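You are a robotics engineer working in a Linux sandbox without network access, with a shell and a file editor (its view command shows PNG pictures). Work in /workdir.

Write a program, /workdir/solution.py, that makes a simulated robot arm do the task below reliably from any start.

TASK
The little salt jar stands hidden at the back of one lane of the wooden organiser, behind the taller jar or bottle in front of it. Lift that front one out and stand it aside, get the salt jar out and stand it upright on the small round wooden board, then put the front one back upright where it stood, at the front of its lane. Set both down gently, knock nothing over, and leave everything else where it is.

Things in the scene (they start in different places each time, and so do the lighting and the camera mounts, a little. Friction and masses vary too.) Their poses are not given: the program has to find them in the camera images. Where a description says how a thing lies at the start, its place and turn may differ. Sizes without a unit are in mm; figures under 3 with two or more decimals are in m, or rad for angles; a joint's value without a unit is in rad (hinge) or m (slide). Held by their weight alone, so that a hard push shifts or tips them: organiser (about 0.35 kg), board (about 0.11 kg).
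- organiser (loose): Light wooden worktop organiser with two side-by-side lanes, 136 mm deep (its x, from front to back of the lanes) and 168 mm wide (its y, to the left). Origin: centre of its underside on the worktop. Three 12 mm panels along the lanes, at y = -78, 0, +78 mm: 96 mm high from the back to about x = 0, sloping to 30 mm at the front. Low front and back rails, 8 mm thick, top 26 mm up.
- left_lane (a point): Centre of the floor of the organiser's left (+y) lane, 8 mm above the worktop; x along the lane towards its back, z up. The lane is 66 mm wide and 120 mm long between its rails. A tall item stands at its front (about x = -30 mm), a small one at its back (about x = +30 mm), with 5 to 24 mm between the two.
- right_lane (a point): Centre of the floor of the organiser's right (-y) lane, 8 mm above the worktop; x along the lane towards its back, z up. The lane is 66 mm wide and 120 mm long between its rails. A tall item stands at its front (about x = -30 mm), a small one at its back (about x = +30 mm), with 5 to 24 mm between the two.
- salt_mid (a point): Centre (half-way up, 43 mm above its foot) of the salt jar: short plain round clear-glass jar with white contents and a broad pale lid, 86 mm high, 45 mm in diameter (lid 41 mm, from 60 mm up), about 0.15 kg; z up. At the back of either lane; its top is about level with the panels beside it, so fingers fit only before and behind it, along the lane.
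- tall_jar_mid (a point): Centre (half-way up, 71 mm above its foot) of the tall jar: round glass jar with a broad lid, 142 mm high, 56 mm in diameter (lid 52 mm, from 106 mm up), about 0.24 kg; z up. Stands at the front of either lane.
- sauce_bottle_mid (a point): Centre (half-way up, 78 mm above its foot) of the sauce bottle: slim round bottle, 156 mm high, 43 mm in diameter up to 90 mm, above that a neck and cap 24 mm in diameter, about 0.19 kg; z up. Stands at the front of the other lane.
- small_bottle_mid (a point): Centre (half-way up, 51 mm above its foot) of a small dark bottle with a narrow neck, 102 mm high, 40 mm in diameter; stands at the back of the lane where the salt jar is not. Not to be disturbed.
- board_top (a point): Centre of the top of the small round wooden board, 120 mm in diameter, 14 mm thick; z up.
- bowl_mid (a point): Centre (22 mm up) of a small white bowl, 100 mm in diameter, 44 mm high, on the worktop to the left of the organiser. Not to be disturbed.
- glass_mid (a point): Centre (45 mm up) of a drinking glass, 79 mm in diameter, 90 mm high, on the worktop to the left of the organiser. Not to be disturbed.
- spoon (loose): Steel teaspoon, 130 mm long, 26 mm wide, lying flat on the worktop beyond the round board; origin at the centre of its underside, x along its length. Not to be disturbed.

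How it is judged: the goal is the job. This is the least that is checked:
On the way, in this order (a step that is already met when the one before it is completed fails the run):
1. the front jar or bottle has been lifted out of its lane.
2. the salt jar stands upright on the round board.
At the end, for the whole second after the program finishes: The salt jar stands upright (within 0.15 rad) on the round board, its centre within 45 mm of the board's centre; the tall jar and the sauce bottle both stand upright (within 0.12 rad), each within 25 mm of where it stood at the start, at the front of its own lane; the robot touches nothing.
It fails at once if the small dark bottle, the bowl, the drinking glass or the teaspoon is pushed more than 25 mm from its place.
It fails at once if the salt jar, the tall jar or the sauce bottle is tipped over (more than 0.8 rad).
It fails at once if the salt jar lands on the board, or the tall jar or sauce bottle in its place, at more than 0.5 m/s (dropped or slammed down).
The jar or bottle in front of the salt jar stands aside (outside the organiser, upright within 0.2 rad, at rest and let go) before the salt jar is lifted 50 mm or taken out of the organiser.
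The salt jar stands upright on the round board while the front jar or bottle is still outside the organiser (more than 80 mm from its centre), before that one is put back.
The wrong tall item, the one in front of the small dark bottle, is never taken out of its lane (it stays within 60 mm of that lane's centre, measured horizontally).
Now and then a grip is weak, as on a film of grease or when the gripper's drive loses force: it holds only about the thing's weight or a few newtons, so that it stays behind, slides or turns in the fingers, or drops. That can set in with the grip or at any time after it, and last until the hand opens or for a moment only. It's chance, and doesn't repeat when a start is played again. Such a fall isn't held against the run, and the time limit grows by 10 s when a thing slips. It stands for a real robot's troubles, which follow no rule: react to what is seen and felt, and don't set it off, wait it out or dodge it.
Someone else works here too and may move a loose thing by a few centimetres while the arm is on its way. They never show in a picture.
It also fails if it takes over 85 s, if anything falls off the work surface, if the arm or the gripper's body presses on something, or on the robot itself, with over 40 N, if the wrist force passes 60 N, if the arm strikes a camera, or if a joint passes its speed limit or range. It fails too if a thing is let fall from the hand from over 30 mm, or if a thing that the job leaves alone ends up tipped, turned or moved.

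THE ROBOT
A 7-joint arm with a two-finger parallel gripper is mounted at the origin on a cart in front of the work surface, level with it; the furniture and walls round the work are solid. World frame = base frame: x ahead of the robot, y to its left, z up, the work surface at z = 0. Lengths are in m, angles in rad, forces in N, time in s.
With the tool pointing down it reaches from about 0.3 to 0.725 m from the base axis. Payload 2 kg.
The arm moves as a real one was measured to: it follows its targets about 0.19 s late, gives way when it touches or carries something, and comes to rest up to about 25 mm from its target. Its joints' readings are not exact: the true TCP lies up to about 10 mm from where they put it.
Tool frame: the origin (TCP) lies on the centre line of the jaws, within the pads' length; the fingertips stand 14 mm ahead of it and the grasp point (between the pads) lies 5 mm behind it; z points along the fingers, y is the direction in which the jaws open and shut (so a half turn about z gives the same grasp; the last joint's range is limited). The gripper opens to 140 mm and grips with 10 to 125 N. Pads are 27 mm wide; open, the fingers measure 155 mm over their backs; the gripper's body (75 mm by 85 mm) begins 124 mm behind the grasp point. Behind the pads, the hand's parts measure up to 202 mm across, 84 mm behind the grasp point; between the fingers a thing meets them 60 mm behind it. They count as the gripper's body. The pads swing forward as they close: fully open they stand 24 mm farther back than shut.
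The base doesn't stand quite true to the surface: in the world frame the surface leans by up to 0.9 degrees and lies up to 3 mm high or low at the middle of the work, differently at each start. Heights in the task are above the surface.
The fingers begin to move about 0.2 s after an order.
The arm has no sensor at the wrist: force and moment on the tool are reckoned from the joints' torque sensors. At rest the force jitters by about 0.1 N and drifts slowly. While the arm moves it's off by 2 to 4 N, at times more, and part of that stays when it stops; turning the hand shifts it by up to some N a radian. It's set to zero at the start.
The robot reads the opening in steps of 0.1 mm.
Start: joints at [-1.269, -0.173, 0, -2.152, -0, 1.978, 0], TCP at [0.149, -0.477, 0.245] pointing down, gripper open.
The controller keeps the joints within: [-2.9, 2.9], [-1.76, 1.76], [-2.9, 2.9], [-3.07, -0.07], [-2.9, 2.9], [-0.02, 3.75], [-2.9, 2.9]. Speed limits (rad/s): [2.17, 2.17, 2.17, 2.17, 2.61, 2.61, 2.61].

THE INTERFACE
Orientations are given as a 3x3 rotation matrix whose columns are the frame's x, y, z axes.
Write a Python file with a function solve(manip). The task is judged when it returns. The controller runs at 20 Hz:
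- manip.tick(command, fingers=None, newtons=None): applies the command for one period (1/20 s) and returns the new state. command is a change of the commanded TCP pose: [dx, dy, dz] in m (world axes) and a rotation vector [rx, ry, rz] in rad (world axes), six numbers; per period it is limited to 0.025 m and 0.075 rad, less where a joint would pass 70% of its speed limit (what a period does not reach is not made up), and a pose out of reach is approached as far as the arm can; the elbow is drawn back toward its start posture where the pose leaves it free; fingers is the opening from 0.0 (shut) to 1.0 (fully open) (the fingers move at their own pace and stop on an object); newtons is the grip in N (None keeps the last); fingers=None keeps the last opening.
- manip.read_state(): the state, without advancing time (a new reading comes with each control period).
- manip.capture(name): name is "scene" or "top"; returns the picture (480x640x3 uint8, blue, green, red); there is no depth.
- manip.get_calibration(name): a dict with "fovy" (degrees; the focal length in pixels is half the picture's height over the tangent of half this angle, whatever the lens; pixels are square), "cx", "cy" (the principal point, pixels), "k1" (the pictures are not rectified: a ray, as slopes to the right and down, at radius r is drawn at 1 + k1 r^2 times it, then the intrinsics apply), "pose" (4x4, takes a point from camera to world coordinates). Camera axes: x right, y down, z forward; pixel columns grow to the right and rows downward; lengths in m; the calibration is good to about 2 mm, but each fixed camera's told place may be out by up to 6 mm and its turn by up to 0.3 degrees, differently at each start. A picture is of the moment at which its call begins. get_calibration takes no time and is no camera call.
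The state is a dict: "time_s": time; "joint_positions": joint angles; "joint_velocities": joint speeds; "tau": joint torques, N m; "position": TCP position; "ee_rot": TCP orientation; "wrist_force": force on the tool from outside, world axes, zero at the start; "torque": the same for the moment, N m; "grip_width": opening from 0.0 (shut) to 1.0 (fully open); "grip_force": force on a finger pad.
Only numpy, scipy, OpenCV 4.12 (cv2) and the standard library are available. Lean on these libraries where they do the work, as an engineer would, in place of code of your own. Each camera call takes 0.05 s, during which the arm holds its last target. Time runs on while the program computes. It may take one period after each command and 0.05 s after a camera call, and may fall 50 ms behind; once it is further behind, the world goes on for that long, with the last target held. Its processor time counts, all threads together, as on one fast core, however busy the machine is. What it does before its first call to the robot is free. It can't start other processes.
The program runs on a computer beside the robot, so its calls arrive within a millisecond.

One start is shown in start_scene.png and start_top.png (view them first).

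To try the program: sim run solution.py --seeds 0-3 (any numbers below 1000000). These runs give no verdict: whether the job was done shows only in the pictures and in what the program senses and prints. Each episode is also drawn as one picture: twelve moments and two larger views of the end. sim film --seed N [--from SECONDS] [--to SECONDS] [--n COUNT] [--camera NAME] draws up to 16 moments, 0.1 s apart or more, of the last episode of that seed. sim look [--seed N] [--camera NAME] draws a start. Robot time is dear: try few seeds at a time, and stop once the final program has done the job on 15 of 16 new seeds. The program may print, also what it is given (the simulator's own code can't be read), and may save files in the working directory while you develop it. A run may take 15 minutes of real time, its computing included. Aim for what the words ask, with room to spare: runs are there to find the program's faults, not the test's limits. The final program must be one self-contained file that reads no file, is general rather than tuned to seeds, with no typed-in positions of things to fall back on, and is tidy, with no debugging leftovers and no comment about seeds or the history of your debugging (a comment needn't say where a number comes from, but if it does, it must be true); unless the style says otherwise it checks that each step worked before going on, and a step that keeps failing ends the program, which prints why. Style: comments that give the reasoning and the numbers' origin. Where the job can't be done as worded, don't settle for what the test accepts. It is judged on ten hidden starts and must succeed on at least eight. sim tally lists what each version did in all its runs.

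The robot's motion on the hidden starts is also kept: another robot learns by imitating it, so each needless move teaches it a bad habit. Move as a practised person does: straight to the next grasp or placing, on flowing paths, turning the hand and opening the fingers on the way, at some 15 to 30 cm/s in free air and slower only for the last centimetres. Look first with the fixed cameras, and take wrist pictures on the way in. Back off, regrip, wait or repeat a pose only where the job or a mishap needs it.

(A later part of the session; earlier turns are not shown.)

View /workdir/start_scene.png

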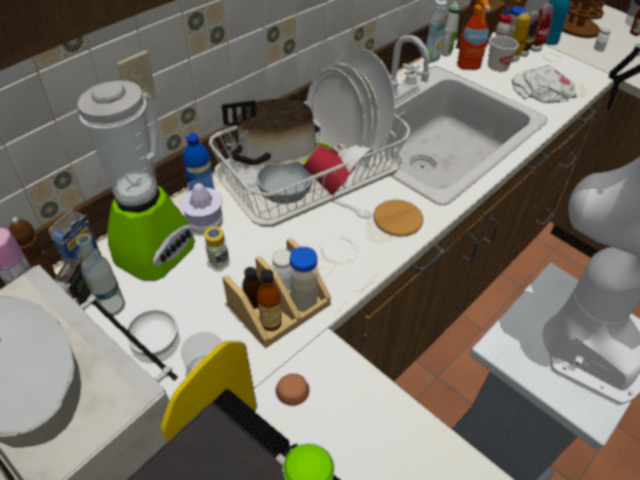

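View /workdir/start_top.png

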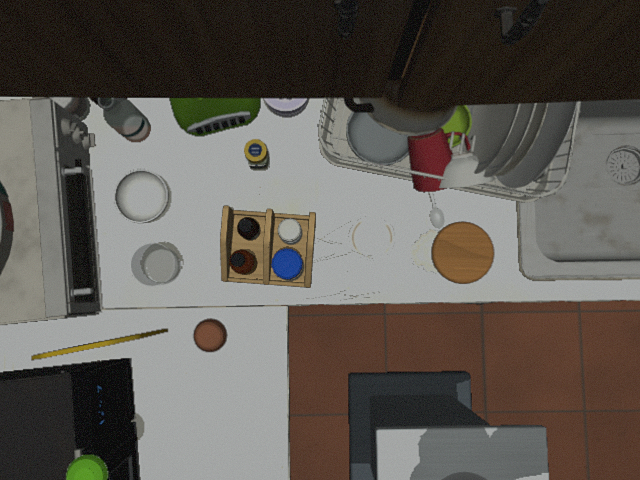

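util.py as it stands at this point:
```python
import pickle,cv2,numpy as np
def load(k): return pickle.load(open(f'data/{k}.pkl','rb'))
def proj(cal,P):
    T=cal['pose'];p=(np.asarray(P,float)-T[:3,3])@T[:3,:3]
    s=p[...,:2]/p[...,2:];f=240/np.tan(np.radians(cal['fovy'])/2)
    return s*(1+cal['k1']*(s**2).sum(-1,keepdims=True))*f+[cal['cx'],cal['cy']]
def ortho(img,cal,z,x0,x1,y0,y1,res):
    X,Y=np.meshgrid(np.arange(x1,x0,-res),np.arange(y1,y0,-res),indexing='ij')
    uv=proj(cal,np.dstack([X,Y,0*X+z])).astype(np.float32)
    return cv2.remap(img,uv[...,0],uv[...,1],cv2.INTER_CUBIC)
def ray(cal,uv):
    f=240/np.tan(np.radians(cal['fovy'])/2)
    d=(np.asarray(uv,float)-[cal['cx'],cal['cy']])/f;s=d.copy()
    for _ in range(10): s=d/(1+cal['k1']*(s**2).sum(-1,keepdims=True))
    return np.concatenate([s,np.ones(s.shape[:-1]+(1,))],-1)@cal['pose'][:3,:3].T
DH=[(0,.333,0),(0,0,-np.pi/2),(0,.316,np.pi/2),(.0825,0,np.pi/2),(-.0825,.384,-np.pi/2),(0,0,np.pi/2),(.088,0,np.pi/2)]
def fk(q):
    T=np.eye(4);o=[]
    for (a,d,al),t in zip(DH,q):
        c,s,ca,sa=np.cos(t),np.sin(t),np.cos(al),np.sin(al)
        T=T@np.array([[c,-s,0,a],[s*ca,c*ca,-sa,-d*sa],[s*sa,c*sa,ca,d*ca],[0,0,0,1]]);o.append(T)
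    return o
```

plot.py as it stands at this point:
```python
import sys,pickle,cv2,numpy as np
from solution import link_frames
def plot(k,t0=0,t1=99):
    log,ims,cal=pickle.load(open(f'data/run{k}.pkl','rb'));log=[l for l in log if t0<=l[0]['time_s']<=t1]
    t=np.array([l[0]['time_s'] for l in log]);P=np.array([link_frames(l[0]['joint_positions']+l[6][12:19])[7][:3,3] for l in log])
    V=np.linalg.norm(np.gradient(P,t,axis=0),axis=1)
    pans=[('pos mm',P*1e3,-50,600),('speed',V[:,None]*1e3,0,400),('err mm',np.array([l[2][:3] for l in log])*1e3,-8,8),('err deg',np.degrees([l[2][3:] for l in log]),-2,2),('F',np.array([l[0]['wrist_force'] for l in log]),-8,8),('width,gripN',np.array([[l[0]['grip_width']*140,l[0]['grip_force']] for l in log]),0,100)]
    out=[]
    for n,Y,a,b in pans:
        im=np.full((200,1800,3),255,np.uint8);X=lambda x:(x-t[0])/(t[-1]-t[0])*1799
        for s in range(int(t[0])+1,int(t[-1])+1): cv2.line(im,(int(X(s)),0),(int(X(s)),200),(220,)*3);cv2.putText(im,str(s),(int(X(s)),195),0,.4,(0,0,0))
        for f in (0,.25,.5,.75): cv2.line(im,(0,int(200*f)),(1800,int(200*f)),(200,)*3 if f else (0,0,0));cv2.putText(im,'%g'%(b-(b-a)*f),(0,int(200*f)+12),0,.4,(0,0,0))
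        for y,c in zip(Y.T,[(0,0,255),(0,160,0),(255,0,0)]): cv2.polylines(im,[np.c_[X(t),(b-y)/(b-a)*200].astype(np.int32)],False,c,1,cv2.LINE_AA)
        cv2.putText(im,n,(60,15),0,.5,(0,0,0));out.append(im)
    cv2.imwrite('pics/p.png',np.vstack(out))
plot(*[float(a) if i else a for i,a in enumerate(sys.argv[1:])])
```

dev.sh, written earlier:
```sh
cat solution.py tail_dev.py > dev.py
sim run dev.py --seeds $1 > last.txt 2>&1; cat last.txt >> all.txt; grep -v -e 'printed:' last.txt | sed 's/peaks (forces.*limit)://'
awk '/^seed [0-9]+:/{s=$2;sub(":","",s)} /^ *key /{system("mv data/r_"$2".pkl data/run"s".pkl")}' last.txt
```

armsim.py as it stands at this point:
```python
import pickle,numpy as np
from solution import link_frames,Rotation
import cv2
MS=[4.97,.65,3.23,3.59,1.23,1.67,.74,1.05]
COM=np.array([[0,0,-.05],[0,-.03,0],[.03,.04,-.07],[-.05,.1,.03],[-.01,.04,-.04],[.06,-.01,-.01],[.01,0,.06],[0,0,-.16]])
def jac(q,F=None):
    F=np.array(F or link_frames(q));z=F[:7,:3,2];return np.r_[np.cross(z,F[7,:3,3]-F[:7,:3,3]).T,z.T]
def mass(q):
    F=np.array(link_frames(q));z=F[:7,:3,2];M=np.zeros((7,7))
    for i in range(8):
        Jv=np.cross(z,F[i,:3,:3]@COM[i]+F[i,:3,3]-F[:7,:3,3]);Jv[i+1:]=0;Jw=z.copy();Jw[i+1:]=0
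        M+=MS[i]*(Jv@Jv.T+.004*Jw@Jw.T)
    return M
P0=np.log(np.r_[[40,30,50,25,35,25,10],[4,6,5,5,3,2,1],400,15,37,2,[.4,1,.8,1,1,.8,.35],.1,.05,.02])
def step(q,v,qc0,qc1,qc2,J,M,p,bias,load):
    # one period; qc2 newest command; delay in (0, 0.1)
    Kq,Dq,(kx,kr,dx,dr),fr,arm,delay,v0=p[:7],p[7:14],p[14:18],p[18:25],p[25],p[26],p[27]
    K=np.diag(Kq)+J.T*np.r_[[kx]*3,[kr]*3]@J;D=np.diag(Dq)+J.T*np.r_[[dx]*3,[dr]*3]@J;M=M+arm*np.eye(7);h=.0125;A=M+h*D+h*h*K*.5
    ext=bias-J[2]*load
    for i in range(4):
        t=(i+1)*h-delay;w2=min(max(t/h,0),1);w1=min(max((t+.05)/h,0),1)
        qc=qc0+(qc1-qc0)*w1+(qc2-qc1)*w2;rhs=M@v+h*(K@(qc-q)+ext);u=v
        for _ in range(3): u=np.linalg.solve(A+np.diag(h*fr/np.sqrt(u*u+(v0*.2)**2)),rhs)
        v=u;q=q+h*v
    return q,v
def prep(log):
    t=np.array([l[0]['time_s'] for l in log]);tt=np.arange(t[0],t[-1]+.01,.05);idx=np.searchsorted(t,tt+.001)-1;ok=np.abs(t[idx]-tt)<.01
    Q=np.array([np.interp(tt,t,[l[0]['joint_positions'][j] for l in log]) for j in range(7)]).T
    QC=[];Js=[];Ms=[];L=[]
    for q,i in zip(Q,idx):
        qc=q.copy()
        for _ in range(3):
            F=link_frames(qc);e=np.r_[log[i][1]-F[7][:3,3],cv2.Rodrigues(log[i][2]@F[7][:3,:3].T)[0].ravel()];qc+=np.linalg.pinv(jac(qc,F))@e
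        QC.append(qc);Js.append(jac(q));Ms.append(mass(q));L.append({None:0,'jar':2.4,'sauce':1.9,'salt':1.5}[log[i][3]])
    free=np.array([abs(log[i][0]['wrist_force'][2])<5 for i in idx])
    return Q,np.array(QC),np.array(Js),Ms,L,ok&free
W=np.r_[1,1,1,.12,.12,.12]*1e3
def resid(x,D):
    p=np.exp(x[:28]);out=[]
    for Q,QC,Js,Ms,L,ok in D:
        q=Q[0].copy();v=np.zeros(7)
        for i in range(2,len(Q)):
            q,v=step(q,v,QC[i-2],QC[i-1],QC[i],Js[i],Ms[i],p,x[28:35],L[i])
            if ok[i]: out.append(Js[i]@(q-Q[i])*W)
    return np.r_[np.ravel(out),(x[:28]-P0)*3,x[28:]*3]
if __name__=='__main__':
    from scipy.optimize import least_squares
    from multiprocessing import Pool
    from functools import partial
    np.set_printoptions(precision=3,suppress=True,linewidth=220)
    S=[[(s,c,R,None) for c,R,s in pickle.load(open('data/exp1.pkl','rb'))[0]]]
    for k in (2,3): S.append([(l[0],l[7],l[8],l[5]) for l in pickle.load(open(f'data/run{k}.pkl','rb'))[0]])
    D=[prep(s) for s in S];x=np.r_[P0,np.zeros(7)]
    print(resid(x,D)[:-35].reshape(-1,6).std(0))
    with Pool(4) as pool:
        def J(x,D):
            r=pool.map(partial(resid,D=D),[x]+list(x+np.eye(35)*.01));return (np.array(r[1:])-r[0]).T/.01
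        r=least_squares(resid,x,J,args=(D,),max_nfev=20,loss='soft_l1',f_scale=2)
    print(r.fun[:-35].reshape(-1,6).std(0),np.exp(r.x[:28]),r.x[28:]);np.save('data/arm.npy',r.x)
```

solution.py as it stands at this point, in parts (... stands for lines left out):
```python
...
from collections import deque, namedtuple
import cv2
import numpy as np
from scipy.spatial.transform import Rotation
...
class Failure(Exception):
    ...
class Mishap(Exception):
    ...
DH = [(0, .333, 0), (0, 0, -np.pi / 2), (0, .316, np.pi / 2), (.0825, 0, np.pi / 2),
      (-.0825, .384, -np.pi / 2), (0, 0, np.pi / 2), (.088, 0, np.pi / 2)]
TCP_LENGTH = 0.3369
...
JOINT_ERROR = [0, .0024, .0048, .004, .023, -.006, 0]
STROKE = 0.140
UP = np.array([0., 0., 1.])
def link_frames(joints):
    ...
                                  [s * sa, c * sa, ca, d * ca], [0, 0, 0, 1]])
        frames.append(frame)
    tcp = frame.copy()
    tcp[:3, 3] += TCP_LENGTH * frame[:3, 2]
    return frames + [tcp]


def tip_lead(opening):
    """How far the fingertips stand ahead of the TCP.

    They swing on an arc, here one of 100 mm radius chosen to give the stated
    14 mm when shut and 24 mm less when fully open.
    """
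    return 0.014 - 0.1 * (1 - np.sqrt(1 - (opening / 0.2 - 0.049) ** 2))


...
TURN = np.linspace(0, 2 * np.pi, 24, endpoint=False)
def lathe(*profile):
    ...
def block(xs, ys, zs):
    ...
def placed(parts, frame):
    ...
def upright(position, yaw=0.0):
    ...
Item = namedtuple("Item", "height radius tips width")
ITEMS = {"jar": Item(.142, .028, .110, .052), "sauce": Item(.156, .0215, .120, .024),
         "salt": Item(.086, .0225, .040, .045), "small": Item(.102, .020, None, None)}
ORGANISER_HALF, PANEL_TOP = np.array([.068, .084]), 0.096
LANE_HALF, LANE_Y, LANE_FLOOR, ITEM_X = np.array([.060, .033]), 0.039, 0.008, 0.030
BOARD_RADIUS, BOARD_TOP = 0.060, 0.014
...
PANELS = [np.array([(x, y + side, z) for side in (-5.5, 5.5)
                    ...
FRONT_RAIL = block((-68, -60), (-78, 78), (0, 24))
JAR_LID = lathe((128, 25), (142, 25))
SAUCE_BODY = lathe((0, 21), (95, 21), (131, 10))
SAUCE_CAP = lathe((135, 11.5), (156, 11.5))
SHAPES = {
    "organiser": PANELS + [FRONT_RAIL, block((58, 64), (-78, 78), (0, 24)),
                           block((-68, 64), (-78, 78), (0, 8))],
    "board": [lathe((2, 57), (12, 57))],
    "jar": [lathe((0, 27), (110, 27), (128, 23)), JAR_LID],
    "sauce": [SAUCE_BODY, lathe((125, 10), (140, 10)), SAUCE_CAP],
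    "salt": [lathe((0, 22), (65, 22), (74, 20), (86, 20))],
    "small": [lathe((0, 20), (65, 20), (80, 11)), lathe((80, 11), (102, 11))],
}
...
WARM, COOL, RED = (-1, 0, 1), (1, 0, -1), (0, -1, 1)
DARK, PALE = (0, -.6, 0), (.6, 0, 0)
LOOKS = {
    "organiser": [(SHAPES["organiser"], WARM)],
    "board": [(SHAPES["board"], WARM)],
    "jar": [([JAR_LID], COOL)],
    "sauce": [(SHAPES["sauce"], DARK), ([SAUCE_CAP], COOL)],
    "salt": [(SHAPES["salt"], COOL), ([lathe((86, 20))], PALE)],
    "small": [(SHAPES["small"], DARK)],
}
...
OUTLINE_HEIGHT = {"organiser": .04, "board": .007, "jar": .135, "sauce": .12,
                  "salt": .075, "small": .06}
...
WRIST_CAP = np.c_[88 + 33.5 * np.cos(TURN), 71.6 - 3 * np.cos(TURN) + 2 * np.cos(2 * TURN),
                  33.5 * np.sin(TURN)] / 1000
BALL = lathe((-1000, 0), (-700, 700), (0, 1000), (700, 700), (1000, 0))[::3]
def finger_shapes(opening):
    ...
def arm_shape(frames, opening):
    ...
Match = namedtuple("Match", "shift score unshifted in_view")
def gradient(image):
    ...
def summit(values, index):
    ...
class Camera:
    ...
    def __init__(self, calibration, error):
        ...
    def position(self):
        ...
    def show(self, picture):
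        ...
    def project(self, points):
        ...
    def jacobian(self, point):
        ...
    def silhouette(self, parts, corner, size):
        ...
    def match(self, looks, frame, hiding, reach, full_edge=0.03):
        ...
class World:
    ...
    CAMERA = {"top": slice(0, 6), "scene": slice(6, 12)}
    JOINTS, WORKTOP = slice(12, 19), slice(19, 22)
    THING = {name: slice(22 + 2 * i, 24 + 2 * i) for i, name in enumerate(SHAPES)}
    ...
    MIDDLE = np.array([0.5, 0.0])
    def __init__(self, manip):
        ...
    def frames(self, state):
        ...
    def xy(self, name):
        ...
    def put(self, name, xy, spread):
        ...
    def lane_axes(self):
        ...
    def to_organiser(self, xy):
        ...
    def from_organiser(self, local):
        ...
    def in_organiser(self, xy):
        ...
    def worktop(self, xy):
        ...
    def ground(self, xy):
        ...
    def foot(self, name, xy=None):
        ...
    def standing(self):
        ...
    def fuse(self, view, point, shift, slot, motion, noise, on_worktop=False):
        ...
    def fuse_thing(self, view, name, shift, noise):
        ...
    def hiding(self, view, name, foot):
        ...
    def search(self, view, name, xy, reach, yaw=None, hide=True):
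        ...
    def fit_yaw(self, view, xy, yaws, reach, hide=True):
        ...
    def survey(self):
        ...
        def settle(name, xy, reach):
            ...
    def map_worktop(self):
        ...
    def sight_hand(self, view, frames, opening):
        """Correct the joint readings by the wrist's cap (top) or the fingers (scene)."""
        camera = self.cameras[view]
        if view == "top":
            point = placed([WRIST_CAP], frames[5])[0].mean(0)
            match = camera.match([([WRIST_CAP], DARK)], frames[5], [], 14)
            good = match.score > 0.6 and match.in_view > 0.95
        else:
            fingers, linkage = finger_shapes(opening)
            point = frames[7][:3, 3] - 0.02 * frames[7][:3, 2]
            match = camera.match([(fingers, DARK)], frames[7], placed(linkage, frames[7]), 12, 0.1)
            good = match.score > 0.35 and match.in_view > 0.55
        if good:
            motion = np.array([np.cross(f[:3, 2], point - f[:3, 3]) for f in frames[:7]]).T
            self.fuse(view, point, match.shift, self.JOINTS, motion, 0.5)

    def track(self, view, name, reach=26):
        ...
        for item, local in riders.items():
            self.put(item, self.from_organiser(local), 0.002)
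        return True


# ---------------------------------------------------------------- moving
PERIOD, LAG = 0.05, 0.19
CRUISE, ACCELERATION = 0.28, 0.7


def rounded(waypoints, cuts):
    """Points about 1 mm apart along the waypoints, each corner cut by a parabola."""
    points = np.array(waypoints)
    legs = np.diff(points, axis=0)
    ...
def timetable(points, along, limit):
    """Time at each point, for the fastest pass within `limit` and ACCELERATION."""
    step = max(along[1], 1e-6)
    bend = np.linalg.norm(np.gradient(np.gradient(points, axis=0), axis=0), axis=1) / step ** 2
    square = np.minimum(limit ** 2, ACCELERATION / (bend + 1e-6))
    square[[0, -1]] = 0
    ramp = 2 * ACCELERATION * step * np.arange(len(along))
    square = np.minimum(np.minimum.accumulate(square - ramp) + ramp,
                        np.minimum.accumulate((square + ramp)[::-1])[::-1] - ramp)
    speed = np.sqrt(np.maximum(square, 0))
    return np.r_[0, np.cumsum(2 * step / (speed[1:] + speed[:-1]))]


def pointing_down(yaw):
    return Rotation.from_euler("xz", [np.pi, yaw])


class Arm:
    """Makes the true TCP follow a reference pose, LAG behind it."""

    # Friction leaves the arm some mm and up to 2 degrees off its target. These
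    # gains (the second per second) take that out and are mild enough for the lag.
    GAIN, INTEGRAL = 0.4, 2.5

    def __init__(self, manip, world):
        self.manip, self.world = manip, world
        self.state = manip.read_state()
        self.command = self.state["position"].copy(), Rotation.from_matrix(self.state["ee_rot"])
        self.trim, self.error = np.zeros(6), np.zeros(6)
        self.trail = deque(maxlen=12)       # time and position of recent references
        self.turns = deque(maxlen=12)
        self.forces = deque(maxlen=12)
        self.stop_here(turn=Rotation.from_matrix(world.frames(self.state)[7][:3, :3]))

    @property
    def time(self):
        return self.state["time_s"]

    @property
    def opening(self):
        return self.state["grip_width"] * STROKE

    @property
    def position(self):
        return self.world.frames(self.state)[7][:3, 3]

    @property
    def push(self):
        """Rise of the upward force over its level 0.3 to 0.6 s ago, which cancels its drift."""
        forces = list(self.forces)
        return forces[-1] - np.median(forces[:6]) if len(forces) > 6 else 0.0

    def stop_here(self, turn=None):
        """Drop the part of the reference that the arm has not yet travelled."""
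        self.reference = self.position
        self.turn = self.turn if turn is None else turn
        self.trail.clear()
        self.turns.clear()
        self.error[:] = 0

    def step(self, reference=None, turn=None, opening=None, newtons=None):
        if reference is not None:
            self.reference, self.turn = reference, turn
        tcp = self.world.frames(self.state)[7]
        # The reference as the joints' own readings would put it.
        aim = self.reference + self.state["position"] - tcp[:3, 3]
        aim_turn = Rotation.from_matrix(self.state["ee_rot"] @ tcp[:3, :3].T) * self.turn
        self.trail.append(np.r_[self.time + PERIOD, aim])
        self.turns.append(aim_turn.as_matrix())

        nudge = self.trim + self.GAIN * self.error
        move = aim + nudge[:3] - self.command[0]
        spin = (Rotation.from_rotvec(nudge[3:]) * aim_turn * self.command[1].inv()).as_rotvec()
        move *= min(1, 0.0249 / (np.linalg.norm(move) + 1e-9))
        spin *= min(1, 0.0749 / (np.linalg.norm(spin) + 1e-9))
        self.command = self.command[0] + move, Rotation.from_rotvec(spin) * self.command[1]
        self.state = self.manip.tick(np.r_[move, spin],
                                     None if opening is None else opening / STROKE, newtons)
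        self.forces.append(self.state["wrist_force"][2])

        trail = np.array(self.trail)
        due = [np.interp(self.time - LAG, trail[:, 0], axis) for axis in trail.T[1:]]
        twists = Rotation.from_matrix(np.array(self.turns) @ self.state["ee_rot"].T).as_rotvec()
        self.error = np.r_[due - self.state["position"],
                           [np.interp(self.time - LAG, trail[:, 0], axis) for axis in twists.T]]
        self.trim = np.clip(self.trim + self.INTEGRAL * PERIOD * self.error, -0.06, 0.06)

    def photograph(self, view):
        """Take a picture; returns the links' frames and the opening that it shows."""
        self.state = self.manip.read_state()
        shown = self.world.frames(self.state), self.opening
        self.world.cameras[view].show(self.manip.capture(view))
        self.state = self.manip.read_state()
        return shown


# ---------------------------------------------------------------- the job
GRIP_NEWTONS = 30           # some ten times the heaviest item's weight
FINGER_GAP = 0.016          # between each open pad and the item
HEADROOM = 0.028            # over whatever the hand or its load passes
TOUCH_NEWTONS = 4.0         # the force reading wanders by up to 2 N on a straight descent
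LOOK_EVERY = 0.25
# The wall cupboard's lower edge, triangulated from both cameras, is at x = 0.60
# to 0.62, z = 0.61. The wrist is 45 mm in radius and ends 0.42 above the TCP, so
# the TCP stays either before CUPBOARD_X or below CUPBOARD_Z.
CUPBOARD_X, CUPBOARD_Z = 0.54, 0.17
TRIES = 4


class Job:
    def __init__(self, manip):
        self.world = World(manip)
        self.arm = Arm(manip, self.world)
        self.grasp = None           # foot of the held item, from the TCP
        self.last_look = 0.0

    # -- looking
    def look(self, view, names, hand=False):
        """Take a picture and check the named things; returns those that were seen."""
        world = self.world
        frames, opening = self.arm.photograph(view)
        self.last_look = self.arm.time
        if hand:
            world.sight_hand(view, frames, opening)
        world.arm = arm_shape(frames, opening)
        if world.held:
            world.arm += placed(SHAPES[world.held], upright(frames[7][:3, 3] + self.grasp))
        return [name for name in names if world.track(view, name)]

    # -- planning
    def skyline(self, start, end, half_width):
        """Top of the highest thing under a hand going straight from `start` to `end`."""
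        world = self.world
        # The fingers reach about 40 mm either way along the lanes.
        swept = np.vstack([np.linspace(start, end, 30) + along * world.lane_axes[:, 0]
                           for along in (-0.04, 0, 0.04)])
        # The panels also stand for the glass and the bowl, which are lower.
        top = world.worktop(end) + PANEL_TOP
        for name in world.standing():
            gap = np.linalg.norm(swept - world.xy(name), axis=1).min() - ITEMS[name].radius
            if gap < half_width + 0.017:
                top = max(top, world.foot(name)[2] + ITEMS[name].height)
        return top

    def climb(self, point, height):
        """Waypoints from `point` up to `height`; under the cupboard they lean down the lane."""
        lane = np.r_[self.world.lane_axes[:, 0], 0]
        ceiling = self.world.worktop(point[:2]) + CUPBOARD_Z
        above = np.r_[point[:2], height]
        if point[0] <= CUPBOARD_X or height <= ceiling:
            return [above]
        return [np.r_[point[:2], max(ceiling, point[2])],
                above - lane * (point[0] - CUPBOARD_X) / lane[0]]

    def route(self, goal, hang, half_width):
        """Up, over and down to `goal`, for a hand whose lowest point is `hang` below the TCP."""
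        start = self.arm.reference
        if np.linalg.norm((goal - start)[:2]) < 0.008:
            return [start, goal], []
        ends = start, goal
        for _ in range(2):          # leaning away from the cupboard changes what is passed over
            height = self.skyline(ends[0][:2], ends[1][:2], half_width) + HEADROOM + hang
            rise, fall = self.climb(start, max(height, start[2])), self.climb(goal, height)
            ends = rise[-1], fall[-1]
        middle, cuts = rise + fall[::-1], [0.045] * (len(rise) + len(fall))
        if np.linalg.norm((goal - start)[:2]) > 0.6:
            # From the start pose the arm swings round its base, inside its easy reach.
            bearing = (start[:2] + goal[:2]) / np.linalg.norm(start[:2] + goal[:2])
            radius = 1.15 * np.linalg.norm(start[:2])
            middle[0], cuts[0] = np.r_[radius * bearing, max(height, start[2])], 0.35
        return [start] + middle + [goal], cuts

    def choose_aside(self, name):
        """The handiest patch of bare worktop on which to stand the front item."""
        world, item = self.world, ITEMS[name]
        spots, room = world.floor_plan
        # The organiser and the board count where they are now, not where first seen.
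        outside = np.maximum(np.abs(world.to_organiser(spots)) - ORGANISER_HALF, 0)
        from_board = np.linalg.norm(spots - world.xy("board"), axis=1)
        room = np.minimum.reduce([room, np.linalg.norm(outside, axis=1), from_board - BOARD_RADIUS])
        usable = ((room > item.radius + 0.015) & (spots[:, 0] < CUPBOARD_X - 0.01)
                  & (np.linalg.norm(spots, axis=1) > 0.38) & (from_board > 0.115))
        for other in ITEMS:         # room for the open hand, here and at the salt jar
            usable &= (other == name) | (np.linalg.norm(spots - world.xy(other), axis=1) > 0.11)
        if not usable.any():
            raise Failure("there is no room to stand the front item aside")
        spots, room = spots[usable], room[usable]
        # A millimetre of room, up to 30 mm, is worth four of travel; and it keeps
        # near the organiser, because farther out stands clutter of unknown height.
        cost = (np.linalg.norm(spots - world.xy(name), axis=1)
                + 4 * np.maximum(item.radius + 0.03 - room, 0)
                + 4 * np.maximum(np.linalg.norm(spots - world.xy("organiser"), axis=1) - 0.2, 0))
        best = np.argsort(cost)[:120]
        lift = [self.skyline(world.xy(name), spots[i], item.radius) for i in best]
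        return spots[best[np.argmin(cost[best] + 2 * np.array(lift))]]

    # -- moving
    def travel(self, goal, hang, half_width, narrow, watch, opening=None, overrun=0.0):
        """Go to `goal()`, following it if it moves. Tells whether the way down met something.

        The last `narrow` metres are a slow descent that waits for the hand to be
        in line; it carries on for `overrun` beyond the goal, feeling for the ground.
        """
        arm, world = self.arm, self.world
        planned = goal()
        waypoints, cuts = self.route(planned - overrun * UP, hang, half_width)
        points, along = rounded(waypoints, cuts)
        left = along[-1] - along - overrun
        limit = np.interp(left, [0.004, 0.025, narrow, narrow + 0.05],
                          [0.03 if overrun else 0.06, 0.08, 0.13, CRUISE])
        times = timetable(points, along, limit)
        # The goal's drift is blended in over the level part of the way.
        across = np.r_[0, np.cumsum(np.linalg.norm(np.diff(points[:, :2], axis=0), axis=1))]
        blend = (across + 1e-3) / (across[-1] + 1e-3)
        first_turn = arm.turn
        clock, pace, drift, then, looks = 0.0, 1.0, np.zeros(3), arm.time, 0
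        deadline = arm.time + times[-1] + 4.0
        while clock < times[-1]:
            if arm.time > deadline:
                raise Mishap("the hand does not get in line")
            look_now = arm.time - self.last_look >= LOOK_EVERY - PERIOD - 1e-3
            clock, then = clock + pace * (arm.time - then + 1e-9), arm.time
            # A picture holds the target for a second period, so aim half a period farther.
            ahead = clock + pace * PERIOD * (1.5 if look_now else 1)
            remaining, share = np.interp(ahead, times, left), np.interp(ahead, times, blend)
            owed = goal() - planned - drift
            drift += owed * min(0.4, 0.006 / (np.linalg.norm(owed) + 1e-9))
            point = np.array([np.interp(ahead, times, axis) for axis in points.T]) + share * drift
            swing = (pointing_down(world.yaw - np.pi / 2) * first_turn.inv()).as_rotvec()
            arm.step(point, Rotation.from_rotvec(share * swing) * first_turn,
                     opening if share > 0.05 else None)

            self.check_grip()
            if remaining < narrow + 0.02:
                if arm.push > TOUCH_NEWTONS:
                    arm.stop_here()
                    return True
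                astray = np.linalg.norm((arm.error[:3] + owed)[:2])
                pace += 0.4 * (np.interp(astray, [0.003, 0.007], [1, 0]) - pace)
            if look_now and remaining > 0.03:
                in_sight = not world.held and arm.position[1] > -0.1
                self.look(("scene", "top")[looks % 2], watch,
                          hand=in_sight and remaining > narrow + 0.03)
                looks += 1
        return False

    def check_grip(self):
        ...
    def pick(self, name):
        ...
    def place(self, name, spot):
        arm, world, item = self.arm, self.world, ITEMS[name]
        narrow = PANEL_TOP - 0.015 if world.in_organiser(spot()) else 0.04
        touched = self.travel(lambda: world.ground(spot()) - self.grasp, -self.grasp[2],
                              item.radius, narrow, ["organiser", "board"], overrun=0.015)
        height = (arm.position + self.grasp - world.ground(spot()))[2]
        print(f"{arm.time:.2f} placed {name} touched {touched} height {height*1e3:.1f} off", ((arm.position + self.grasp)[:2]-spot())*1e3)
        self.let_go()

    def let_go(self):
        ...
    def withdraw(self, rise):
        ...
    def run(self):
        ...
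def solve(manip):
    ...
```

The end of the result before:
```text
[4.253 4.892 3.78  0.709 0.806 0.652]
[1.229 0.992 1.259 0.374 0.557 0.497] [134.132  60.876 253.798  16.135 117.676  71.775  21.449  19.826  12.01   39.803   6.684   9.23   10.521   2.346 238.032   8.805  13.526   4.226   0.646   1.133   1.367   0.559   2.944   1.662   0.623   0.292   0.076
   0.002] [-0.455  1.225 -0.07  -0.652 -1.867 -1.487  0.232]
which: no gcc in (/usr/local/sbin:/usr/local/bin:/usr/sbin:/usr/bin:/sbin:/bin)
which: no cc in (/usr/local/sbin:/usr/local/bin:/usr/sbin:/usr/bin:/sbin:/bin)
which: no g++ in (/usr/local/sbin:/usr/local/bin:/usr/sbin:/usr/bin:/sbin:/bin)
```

```bash
cd /workdir; python3 - <<'E'
s=open('solution.py').read()
s=s.replace('''def tip_lead(''','''def joint_motion(frames, point):
    """Jacobian: velocity of `point` and angular velocity of the hand per unit of joint speed."""
    axes, origins = np.array(frames)[:7, :3, 2], np.array(frames)[:7, :3, 3]
    return np.r_[np.cross(axes, point - origins).T, axes.T]


def tip_lead(''',1)
s=s.replace('''            motion = np.array([np.cross(f[:3, 2], point - f[:3, 3]) for f in frames[:7]]).T
            self.fuse(view, point, match.shift, self.JOINTS, motion, 0.5)''','''            self.fuse(view, point, match.shift, self.JOINTS, joint_motion(frames, point)[:3], 0.5)''')
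a=s.index('class Arm:');b=s.index('    def photograph')
s=s[:a]+'''class Arm:
    """Makes the true TCP follow a reference pose, LAG behind it."""

    # A spring, damper and friction model fitted to recorded moves (to about 1 mm):
    # N m/rad, N m s/rad and N m at the joints, and a spring and damper at the TCP.
    JOINT_SPRING = np.diag([134., 61, 254, 16, 118, 72, 21])
    JOINT_DAMPER = np.diag([20., 12, 40, 6.7, 9.2, 10.5, 2.3])
    FRICTION = np.array([.65, 1.13, 1.37, .56, 2.9, 1.66, .62])
    TCP_SPRING, TCP_DAMPER = np.repeat([238., 8.8], 3), np.repeat([13.5, 4.2], 3)
    # Feedback on what that model misses, tuned on the model; the last two are per second.
    GAIN, INTEGRAL, UNSTICK = 0.4, 1.5, 3.0
    SHARE, EASE, VISC, SMOOTH = 0.9, 0.03, 0.12, 0.6

    def __init__(self, manip, world):
        self.manip, self.world = manip, world
        self.state = manip.read_state()
        self.command = self.state["position"].copy(), Rotation.from_matrix(self.state["ee_rot"])
        self.trim, self.error, self.lead = np.zeros((3, 6))
        self.trail = deque(maxlen=12)       # time, position and turn of recent references
        self.forces = deque(maxlen=12)
        self.turn = Rotation.from_matrix(world.frames(self.state)[7][:3, :3])
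        self.stop_here()

    @property
    def time(self):
        return self.state["time_s"]

    @property
    def opening(self):
        return self.state["grip_width"] * STROKE

    @property
    def position(self):
        return self.world.frames(self.state)[7][:3, 3]

    @property
    def push(self):
        """Rise of the upward force over its level 0.3 to 0.6 s ago, which cancels its drift."""
        forces = list(self.forces)
        return forces[-1] - np.median(forces[:6]) if len(forces) > 6 else 0.0

    def stop_here(self):
        """Drop the part of the reference that the arm has not yet travelled."""
        self.reference = self.position
        self.trail.clear()
        self.error[:] = 0

    def drag(self, frames, velocity):
        """How far the command must lead the reference to overcome the joints' friction."""
        jacobian = joint_motion(frames, frames[7][:3, 3])
        inverse = np.linalg.pinv(jacobian)
        speeds = inverse @ velocity
        spring = self.JOINT_SPRING + jacobian.T * self.TCP_SPRING @ jacobian
        damper = self.JOINT_DAMPER + jacobian.T * self.TCP_DAMPER @ jacobian
        wanted = speeds + self.UNSTICK * inverse @ self.error
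        torque = self.SHARE * self.FRICTION * np.tanh(wanted / self.EASE) + damper @ speeds
        return jacobian @ np.linalg.solve(spring, torque) - self.VISC * velocity

    def step(self, reference=None, turn=None, opening=None, newtons=None):
        """One control period, toward a new reference pose or else the last."""
        velocity = np.zeros(6)
        if reference is not None:
            elapsed = self.time + PERIOD - self.trail[-1][0] if self.trail else PERIOD
            velocity = np.r_[reference - self.reference,
                             (turn * self.turn.inv()).as_rotvec()] / elapsed
            self.reference, self.turn = reference, turn
        frames = self.world.frames(self.state)
        # The reference as the joints' own readings would put it.
        aim = self.reference + self.state["position"] - frames[7][:3, 3]
        aim_turn = Rotation.from_matrix(self.state["ee_rot"] @ frames[7][:3, :3].T) * self.turn
        self.trail.append((self.time + PERIOD, aim, aim_turn.as_matrix()))

        self.lead += self.SMOOTH * (self.drag(frames, velocity) - self.lead)
        nudge = self.lead + self.trim + self.GAIN * self.error
        move = aim + nudge[:3] - self.command[0]
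        spin = (Rotation.from_rotvec(nudge[3:]) * aim_turn * self.command[1].inv()).as_rotvec()
        # Keep within a period's limits, so that `command` stays what the controller holds.
        move *= min(1, 0.0249 / (np.linalg.norm(move) + 1e-9))
        spin *= min(1, 0.0749 / (np.linalg.norm(spin) + 1e-9))
        self.command = self.command[0] + move, Rotation.from_rotvec(spin) * self.command[1]
        self.state = self.manip.tick(np.r_[move, spin],
                                     None if opening is None else opening / STROKE, newtons)
        self.forces.append(self.state["wrist_force"][2])

        times, aims, turns = map(np.array, zip(*self.trail))
        gaps = np.c_[aims - self.state["position"],
                     Rotation.from_matrix(turns @ self.state["ee_rot"].T).as_rotvec()]
        self.error = np.array([np.interp(self.time - LAG, times, gap) for gap in gaps.T])
        self.trim = np.clip(self.trim + self.INTEGRAL * PERIOD * self.error, -0.06, 0.06)

'''+s[b:]
s=s.replace('''            look_now = arm.time - self.last_look >= LOOK_EVERY - PERIOD - 1e-3
            clock, then = clock + pace * (arm.time - then + 1e-9), arm.time
            # A picture holds the target for a second period, so aim half a period farther.
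            ahead = clock + pace * PERIOD * (1.5 if look_now else 1)
''','''            look_now = arm.time - self.last_look >= LOOK_EVERY - PERIOD - 1e-3
            clock, then = clock + pace * (arm.time - then), arm.time
            ahead = clock + pace * PERIOD
''')
open('solution.py','w').write(s)
E
cat > tune.py <<'E'
import numpy as np,pickle,sys
import solution as S
from solution import *
from armsim import step,jac,mass
from util import load
X=np.load('data/arm.npy');np.set_printoptions(precision=2,suppress=True,linewidth=220)
class Fake:
    def __init__(s,d,seed):
        r=np.random.default_rng(seed);s.p=np.exp(X[:28]+np.r_[r.normal(0,.15,26),0,0]);s.d=d;s.q=d['state']['joint_positions'].copy();s.q0=s.q.copy();s.v=np.zeros(7);s.qc=[s.q.copy()]*3;s.t=0;s.load=0;s.log=[]
        F=link_frames(s.q)[7];s.c=F[:3,3].copy();s.R=Rotation.from_matrix(F[:3,:3])
    def get_calibration(s,n): return s.d[n+'_cal']
    def read_state(s):
        F=link_frames(s.q)[7];return dict(time_s=s.t,joint_positions=s.q,joint_velocities=s.v,position=F[:3,3],ee_rot=F[:3,:3],grip_width=.5,wrist_force=np.zeros(3))
    def capture(s,n): s.tick(np.zeros(6));return s.d[n]
    def tick(s,c,f=None,n=None):
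        s.c=s.c+c[:3];s.R=Rotation.from_rotvec(c[3:])*s.R;qc=s.qc[-1].copy()
        for i in range(2):
            F=link_frames(qc);J=jac(qc,F);Ji=np.linalg.pinv(J)
            qc+=Ji@np.r_[s.c-F[7][:3,3],(s.R*Rotation.from_matrix(F[7][:3,:3]).inv()).as_rotvec()]
            if i==0: qc+=.004*(np.eye(7)-Ji@J)@(s.q0-qc)
        s.qc=s.qc[1:]+[qc];s.q,s.v=step(s.q,s.v,*s.qc,jac(s.q),mass(s.q),s.p,X[28:],s.load);s.t+=.05
        return s.read_state()
WS={}
def run(par,k,full=False):
    for n,v in par.items(): setattr(S if n in('LAG','ACCELERATION') else Arm,n,v)
    d=load(k);m=Fake(d,k);j=Job(m);w=j.world;a=j.arm
    if k not in WS:
        for v in w.cameras: a.photograph(v)
        w.survey();WS[k]=w.mean.copy(),w.yaw
    w.mean[:],w.yaw=WS[k];errs=[];ends=[];vel=[];tr=[]
    def look(*x,**kw): a.photograph('top');j.last_look=a.time
    j.look=look;j.check_grip=lambda:None
    st=a.step
    def step2(*x,**kw): st(*x,**kw);errs.append(a.error.copy());tr.append((a.time,*a.position));vel.append(np.linalg.norm((a.position-G[0])[:2])<.012 and a.position[2]-G[0][2]<.09)
    a.step=step2;G=[0];jar=w.foot('jar')+.12*UP;side=np.sign(w.to_organiser(jar[:2])[1]);asd=jar+[-.02,.11*side,0]
    for g,hang,nar,ov,L in ((jar,.01,.04,0,0),(asd,.12,.04,.002,2.4),(w.foot('salt')+.055*UP,.01,.056,0,0),(w.foot('board')+.07*UP,.055,.04,.002,1.5),(asd,.01,.04,0,0),(jar,.12,.08,.002,2.4)):
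        G[0]=g;m.load=L;w.held='jar' if L>2 else 'salt' if L else None
        try: j.travel(lambda:g,hang,.02,nar,[],None,ov)
        except Mishap: pass
        for i in range(6): a.step()
        ends.append(a.position-g+ov*UP)
        for i in range(2): a.step()
    e=np.array(errs);vel=np.array(vel);tr=np.array(tr);v=np.gradient(tr[:,1:],tr[:,0],axis=0);acc=np.gradient(v,tr[:,0],axis=0)
    r=np.r_[np.sqrt((e[:,:3]**2).sum(1).mean())*1e3,np.sqrt((e[vel,:2]**2).sum(1).mean())*1e3,np.sqrt((np.array(ends)**2).sum(1).mean())*1e3,np.degrees(np.sqrt((e[vel,3:5]**2).sum(1).mean())),a.time,np.sqrt((acc**2).sum(1).mean())]
    return r
def ev(par):
    r=np.mean([run(par,k) for k in (0,2,13)],0);return r@[.3,1,.7,2,.3,10],r
if __name__=='__main__':
    from multiprocessing import Pool
    p=dict(GAIN=.4,INTEGRAL=1.5,UNSTICK=3,SHARE=.9,EASE=.03,VISC=.12,SMOOTH=.6)
    print(ev(dict(p,SHARE=0,INTEGRAL=2.5)));b,r=ev(p);print(b,r,flush=True)
    with Pool(4) as pool:
      for f in (1.6,1.6,1.3,1.3):
        for n in p:
            g=f if n not in('VISC','SHARE') else f**.3
            c=[dict(p,**{n:min(p[n]*g**e,1 if n=='SMOOTH' else 99)}) for e in(-2,-1,1,2)];R=pool.map(ev,c);i=int(np.argmin([x[0] for x in R]))
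            if R[i][0]<b-.02: p,(b,r)=c[i],R[i]
        print({k:round(v,3) for k,v in p.items()},b,r,flush=True)
E
time OPENBLAS_NUM_THREADS=1 python3 tune.py
```

```text
(np.float64(20.749764947654356), array([ 6.57,  3.42,  2.2 ,  0.74, 22.55,  0.56]))
18.774842226979718 [ 5.21  2.79  2.23  0.55 21.45  0.53]
{'GAIN': 0.64, 'INTEGRAL': 0.938, 'UNSTICK': 4.8, 'SHARE': 0.9, 'EASE': 0.012, 'VISC': 0.12, 'SMOOTH': 0.6} 18.083114818068115 [ 4.99  2.67  1.65  0.38 21.47  0.56]
{'GAIN': 0.64, 'INTEGRAL': 0.938, 'UNSTICK': 4.8, 'SHARE': 0.9, 'EASE': 0.012, 'VISC': 0.12, 'SMOOTH': 0.6} 18.083114818068115 [ 4.99  2.67  1.65  0.38 21.47  0.56]
{'GAIN': 0.64, 'INTEGRAL': 0.938, 'UNSTICK': 4.8, 'SHARE': 0.9, 'EASE': 0.012, 'VISC': 0.12, 'SMOOTH': 0.6} 18.083114818068115 [ 4.99  2.67  1.65  0.38 21.47  0.56]
{'GAIN': 0.64, 'INTEGRAL': 0.938, 'UNSTICK': 4.8, 'SHARE': 0.9, 'EASE': 0.012, 'VISC': 0.12, 'SMOOTH': 0.6} 18.083114818068115 [ 4.99  2.67  1.65  0.38 21.47  0.56]

real	2m10.520s
user	7m25.192s
sys	0m0.751s
```

```bash
cd /workdir; python3 - <<'E'
s=open('solution.py').read()
s=s.replace('''    SHARE, EASE, VISC, SMOOTH = 0.9, 0.03, 0.12, 0.6
''','''    SHARE, EASE, VISC, SMOOTH = 0.9, 0.03, 0.12, 0.6
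    VD, ACC, DS = 0.1, 0.5, 1.0
    INERTIA = np.diag([1.5, 2.0, 1.5, 1.3, .35, .4, .3])
''')
a=s.index('    def drag');b=s.index('        nudge =')
s=s[:a]+'''    def gap(self, time):
        """From where the arm is to where the reference was at `time`: shift and turn."""
        times, aims, turns = map(np.array, zip(*self.trail))
        gaps = np.c_[aims - self.state["position"],
                     Rotation.from_matrix(turns @ self.state["ee_rot"].T).as_rotvec()]
        return np.stack([np.interp(time, times, gap) for gap in gaps.T], -1)

    def drag(self, frames):
        """How far the command must lead the reference to overcome the joints' friction."""
        now = self.time + PERIOD
        a, b, c, d = self.gap(now - np.array([0, self.VD - .025, self.VD + .025, 2*self.VD]))
        velocity = (b - c) / PERIOD
        acc = (a - b - c + d) / (self.VD ** 2 - .025**2)
        jacobian = joint_motion(frames, frames[7][:3, 3])
        inverse = np.linalg.pinv(jacobian)
        speeds = inverse @ velocity
        spring = self.JOINT_SPRING + jacobian.T * self.TCP_SPRING @ jacobian
        damper = self.JOINT_DAMPER + jacobian.T * self.TCP_DAMPER @ jacobian
        wanted = speeds + self.UNSTICK * inverse @ self.error
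        torque = self.SHARE * self.FRICTION * np.tanh(wanted / self.EASE) + self.DS * damper @ speeds + self.ACC * self.INERTIA @ inverse @ acc
        return jacobian @ np.linalg.solve(spring, torque) - self.VISC * velocity - self.AC2 * acc

    AC2 = 0.004

    def step(self, reference=None, turn=None, opening=None, newtons=None):
        """One control period, toward a new reference pose or else the last."""
        if reference is not None:
            self.reference, self.turn = reference, turn
        frames = self.world.frames(self.state)
        # The reference as the joints' own readings would put it.
        aim = self.reference + self.state["position"] - frames[7][:3, 3]
        aim_turn = Rotation.from_matrix(self.state["ee_rot"] @ frames[7][:3, :3].T) * self.turn
        self.trail.append((self.time + PERIOD, aim, aim_turn.as_matrix()))

        self.lead += self.SMOOTH * (self.drag(frames) - self.lead)
'''+s[b:]
a=s.index('        times, aims, turns = map(np.array, zip(*self.trail))',s.index('self.forces.append'));b=s.index('        self.trim = np.clip')
s=s[:a]+'        self.error = self.gap(self.time - LAG)\n'+s[b:]
open('solution.py','w').write(s)
t=open('tune.py').read()
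t=t.replace("p=dict(GAIN=.4,INTEGRAL=1.5,UNSTICK=3,SHARE=.9,EASE=.03,VISC=.12,SMOOTH=.6)","p=dict(VD=.09,VISC=.12,ACC=.5,AC2=.004,DS=1,GAIN=.6,INTEGRAL=1.2,UNSTICK=4,SHARE=.9,EASE=.02,SMOOTH=.8,ACCELERATION=.6)").replace("('VISC','SHARE')","('VISC','SHARE','DS','VD')").replace('b-.02','b-.01').replace('[.3,1,.7,2,.3,10]','[.5,1.5,.7,2,.3,8]')
open('tune.py','w').write(t)
E
time OPENBLAS_NUM_THREADS=1 python3 tune.py
```

```text
(np.float64(21.522756070127247), array([ 5.57,  3.25,  2.15,  0.65, 22.9 ,  0.53]))
19.023765440472406 [ 4.5   2.71  1.82  0.41 21.97  0.5 ]
{'VD': 0.068, 'VISC': 0.12, 'ACC': 0.8, 'AC2': 0.002, 'DS': 1, 'GAIN': 0.6, 'INTEGRAL': 0.469, 'UNSTICK': 4, 'SHARE': 0.9, 'EASE': 0.008, 'SMOOTH': 0.5, 'ACCELERATION': 0.375} 16.780404494291652 [ 3.84  2.09  1.6   0.29 24.52  0.33]
{'VD': 0.068, 'VISC': 0.138, 'ACC': 0.8, 'AC2': 0.002, 'DS': 1, 'GAIN': 0.6, 'INTEGRAL': 0.469, 'UNSTICK': 2.5, 'SHARE': 1.036, 'EASE': 0.005, 'SMOOTH': 0.312, 'ACCELERATION': 0.375} 16.301526627729526 [ 3.77  1.97  1.38  0.27 24.47  0.33]
{'VD': 0.068, 'VISC': 0.138, 'ACC': 0.8, 'AC2': 0.001, 'DS': 1, 'GAIN': 0.78, 'INTEGRAL': 0.469, 'UNSTICK': 2.5, 'SHARE': 1.036, 'EASE': 0.005, 'SMOOTH': 0.312, 'ACCELERATION': 0.375} 16.054923670174475 [ 3.59  1.91  1.26  0.26 24.43  0.33]
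{'VD': 0.068, 'VISC': 0.138, 'ACC': 1.04, 'AC2': 0.001, 'DS': 1, 'GAIN': 0.78, 'INTEGRAL': 0.469, 'UNSTICK': 2.5, 'SHARE': 1.213, 'EASE': 0.005, 'SMOOTH': 0.312, 'ACCELERATION': 0.375} 15.937181017183365 [ 3.66  1.88  1.14  0.26 24.5   0.33]

real	5m34.747s
user	18m39.883s
sys	0m1.166s
```

```bash
cd /workdir; python3 - <<'E'
s=open('solution.py').read()
a=s.index('    # A spring, damper and friction');b=s.index('    def __init__(self, manip, world)')
s=s[:a]+'''    # Left alone, friction throws the hand up to 10 mm off its line whenever a joint
    # reverses. This model of the joints (N m per rad, per rad/s, per rad/s^2, and
    # N m), with a spring and damper at the TCP, says how to lead the command against
    # that. Inertia is a rough estimate; the rest was fitted to recorded moves.
    JOINT_SPRING = np.diag([134., 61, 254, 16, 118, 72, 21])
    JOINT_DAMPER = np.diag([20., 12, 40, 6.7, 9.2, 10.5, 2.3])
    INERTIA = np.diag([1.2, 1.6, 1.2, 1.0, .3, .3, .25])
    FRICTION = np.array([.65, 1.13, 1.37, .56, 2.9, 1.66, .62])
    TCP_SPRING, TCP_DAMPER = np.repeat([238., 8.8], 3), np.repeat([13.5, 4.2], 3)
    # Feedback on what the model misses, tuned in a simulation of it; the last two are per second.
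    GAIN, INTEGRAL, UNSTICK = 0.7, 1.0, 3.0

'''+s[b:]
a=s.index('    def drag');b=s.index('    def step(')
s=s[:a]+'''    def drag(self, frames):
        """How far the command must lead the reference for the arm to stay on its line."""
        newest, middle, oldest = self.gap(self.time + PERIOD - 0.075 * np.arange(3))
        velocity = (newest - oldest) / 0.15
        acceleration = (newest - 2 * middle + oldest) / 0.075 ** 2
        jacobian = joint_motion(frames, frames[7][:3, 3])
        inverse = np.linalg.pinv(jacobian)
        spring = self.JOINT_SPRING + jacobian.T * self.TCP_SPRING @ jacobian
        damper = self.JOINT_DAMPER + jacobian.T * self.TCP_DAMPER @ jacobian
        # A joint's friction is met in the direction in which it ought to turn.
        heading = np.tanh(inverse @ (velocity + self.UNSTICK * self.error) / 0.01)
        torque = (self.FRICTION * heading + damper @ inverse @ velocity
                  + self.INERTIA @ inverse @ acceleration)
        # The damping's share of LAG, about 0.135 s, is the same for all axes and is left in.
        return jacobian @ np.linalg.solve(spring, torque) - 0.135 * velocity

'''+s[b:]
s=s.replace('self.lead += self.SMOOTH * (self.drag(frames) - self.lead)','self.lead += 0.4 * (self.drag(frames) - self.lead)      # smoothed, against chatter')
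s=s.replace('CRUISE, ACCELERATION = 0.28, 0.7','CRUISE, ACCELERATION = 0.28, 0.55')
s=s.replace('def travel(self, goal, hang, half_width, narrow, watch, opening=None, overrun=0.0):','def travel(self, goal, hang, half_width, narrow, watch, opening=None, overrun=0.0, play=0.008):')
s=s.replace('np.interp(astray, [0.003, 0.007], [1, 0])','np.interp(astray, [0.8 * play, 1.5 * play], [1, 0])')
s=s.replace('''["organiser", "board"], overrun=0.015)''','''["organiser", "board"], overrun=0.015,
                              play=min(0.008, LANE_HALF[1] - item.radius) if world.in_organiser(spot()) else 0.012)''')
open('solution.py','w').write(s)
E
bash dev.sh 4-7; python3 plot.py 4
```

View /workdir/pics/p.png

```text
seed 4: ran (22.74 s, 0.34 s of it while the program computed)
   {'wrist_N': 7.38, 'joint_speed': 0.32}
    7.75 placed jar touched True height -0.6 off [-0.76979031  0.39227586]
       7.75 put jar moved [  -1.  -110.8] yaw -3.7
    14.45 placed salt touched True height -0.8 off [ 0.44332829 -0.09827774]
       14.45 put salt moved [ -67.4 -297.8] yaw -3.7
    20.15 placed jar touched True height 0.2 off [ 0.77837865 -2.23664493]
       20.15 put jar moved [  3.8 106.5] yaw -3.7
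    key 987404
seed 5: ran (24.3 s, 0.4 s of it while the program computed)
   {'wrist_N': 7.91, 'joint_speed': 0.29}
    8.00 placed sauce touched True height 1.3 off [ 4.01473677 -4.35525979]
       8.00 put sauce moved [  6.  110.5] yaw 8.7
    14.90 placed salt touched True height -5.2 off [-0.92135361 -0.78417533]
       14.90 put salt moved [ -62.1 -326.9] yaw 8.7
    21.80 placed sauce touched True height -1.8 off [-0.15961324  0.45779584]
       21.80 put sauce moved [  -6.5 -110. ] yaw 8.7
    key 2cb2db
seed 6: ran (23.93 s, 0.28 s of it while the program computed)
   {'wrist_N': 7.65, 'joint_speed': 0.32}
    7.93 placed jar touched True height 0.3 off [ 4.48226928 -3.72404572]
       7.93 put jar moved [  3.3 108.6] yaw -5.9
    14.63 placed salt touched True height -0.6 off [-0.93862287 -0.01330066]
       14.63 put salt moved [ -76.  -276.5] yaw -5.9
    21.43 placed jar touched True height -0.6 off [0.10022038 0.5139408 ]
       21.43 put jar moved [  -1.4 -109. ] yaw -5.9
    key 08ed2f
seed 7: ran (24.28 s, 0.38 s of it while the program computed)
   {'wrist_N': 6.79, 'joint_speed': 0.32}
    7.98 placed sauce touched True height 0.7 off [ 3.81550039 -4.11327835]
       7.98 put sauce moved [-22.   92.2] yaw -4.8
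    14.93 placed salt touched True height -1.7 off [ 0.50199449 -0.48741141]
       14.93 put salt moved [ -71.7 -332.8] yaw -4.8
    21.78 placed sauce touched True height -1.1 off [-0.24397153  0.57468091]
       21.78 put sauce moved [ 21.4 -91.7] yaw -4.8
    key 3029cb
seed 4 drawn, picture: /workdir/pics/film_41_4.png
seed 5 drawn, picture: /workdir/pics/film_41_5.png
seed 6 drawn, picture: /workdir/pics/film_41_6.png
seed 7 drawn, picture: /workdir/pics/film_41_7.png
4 run
```

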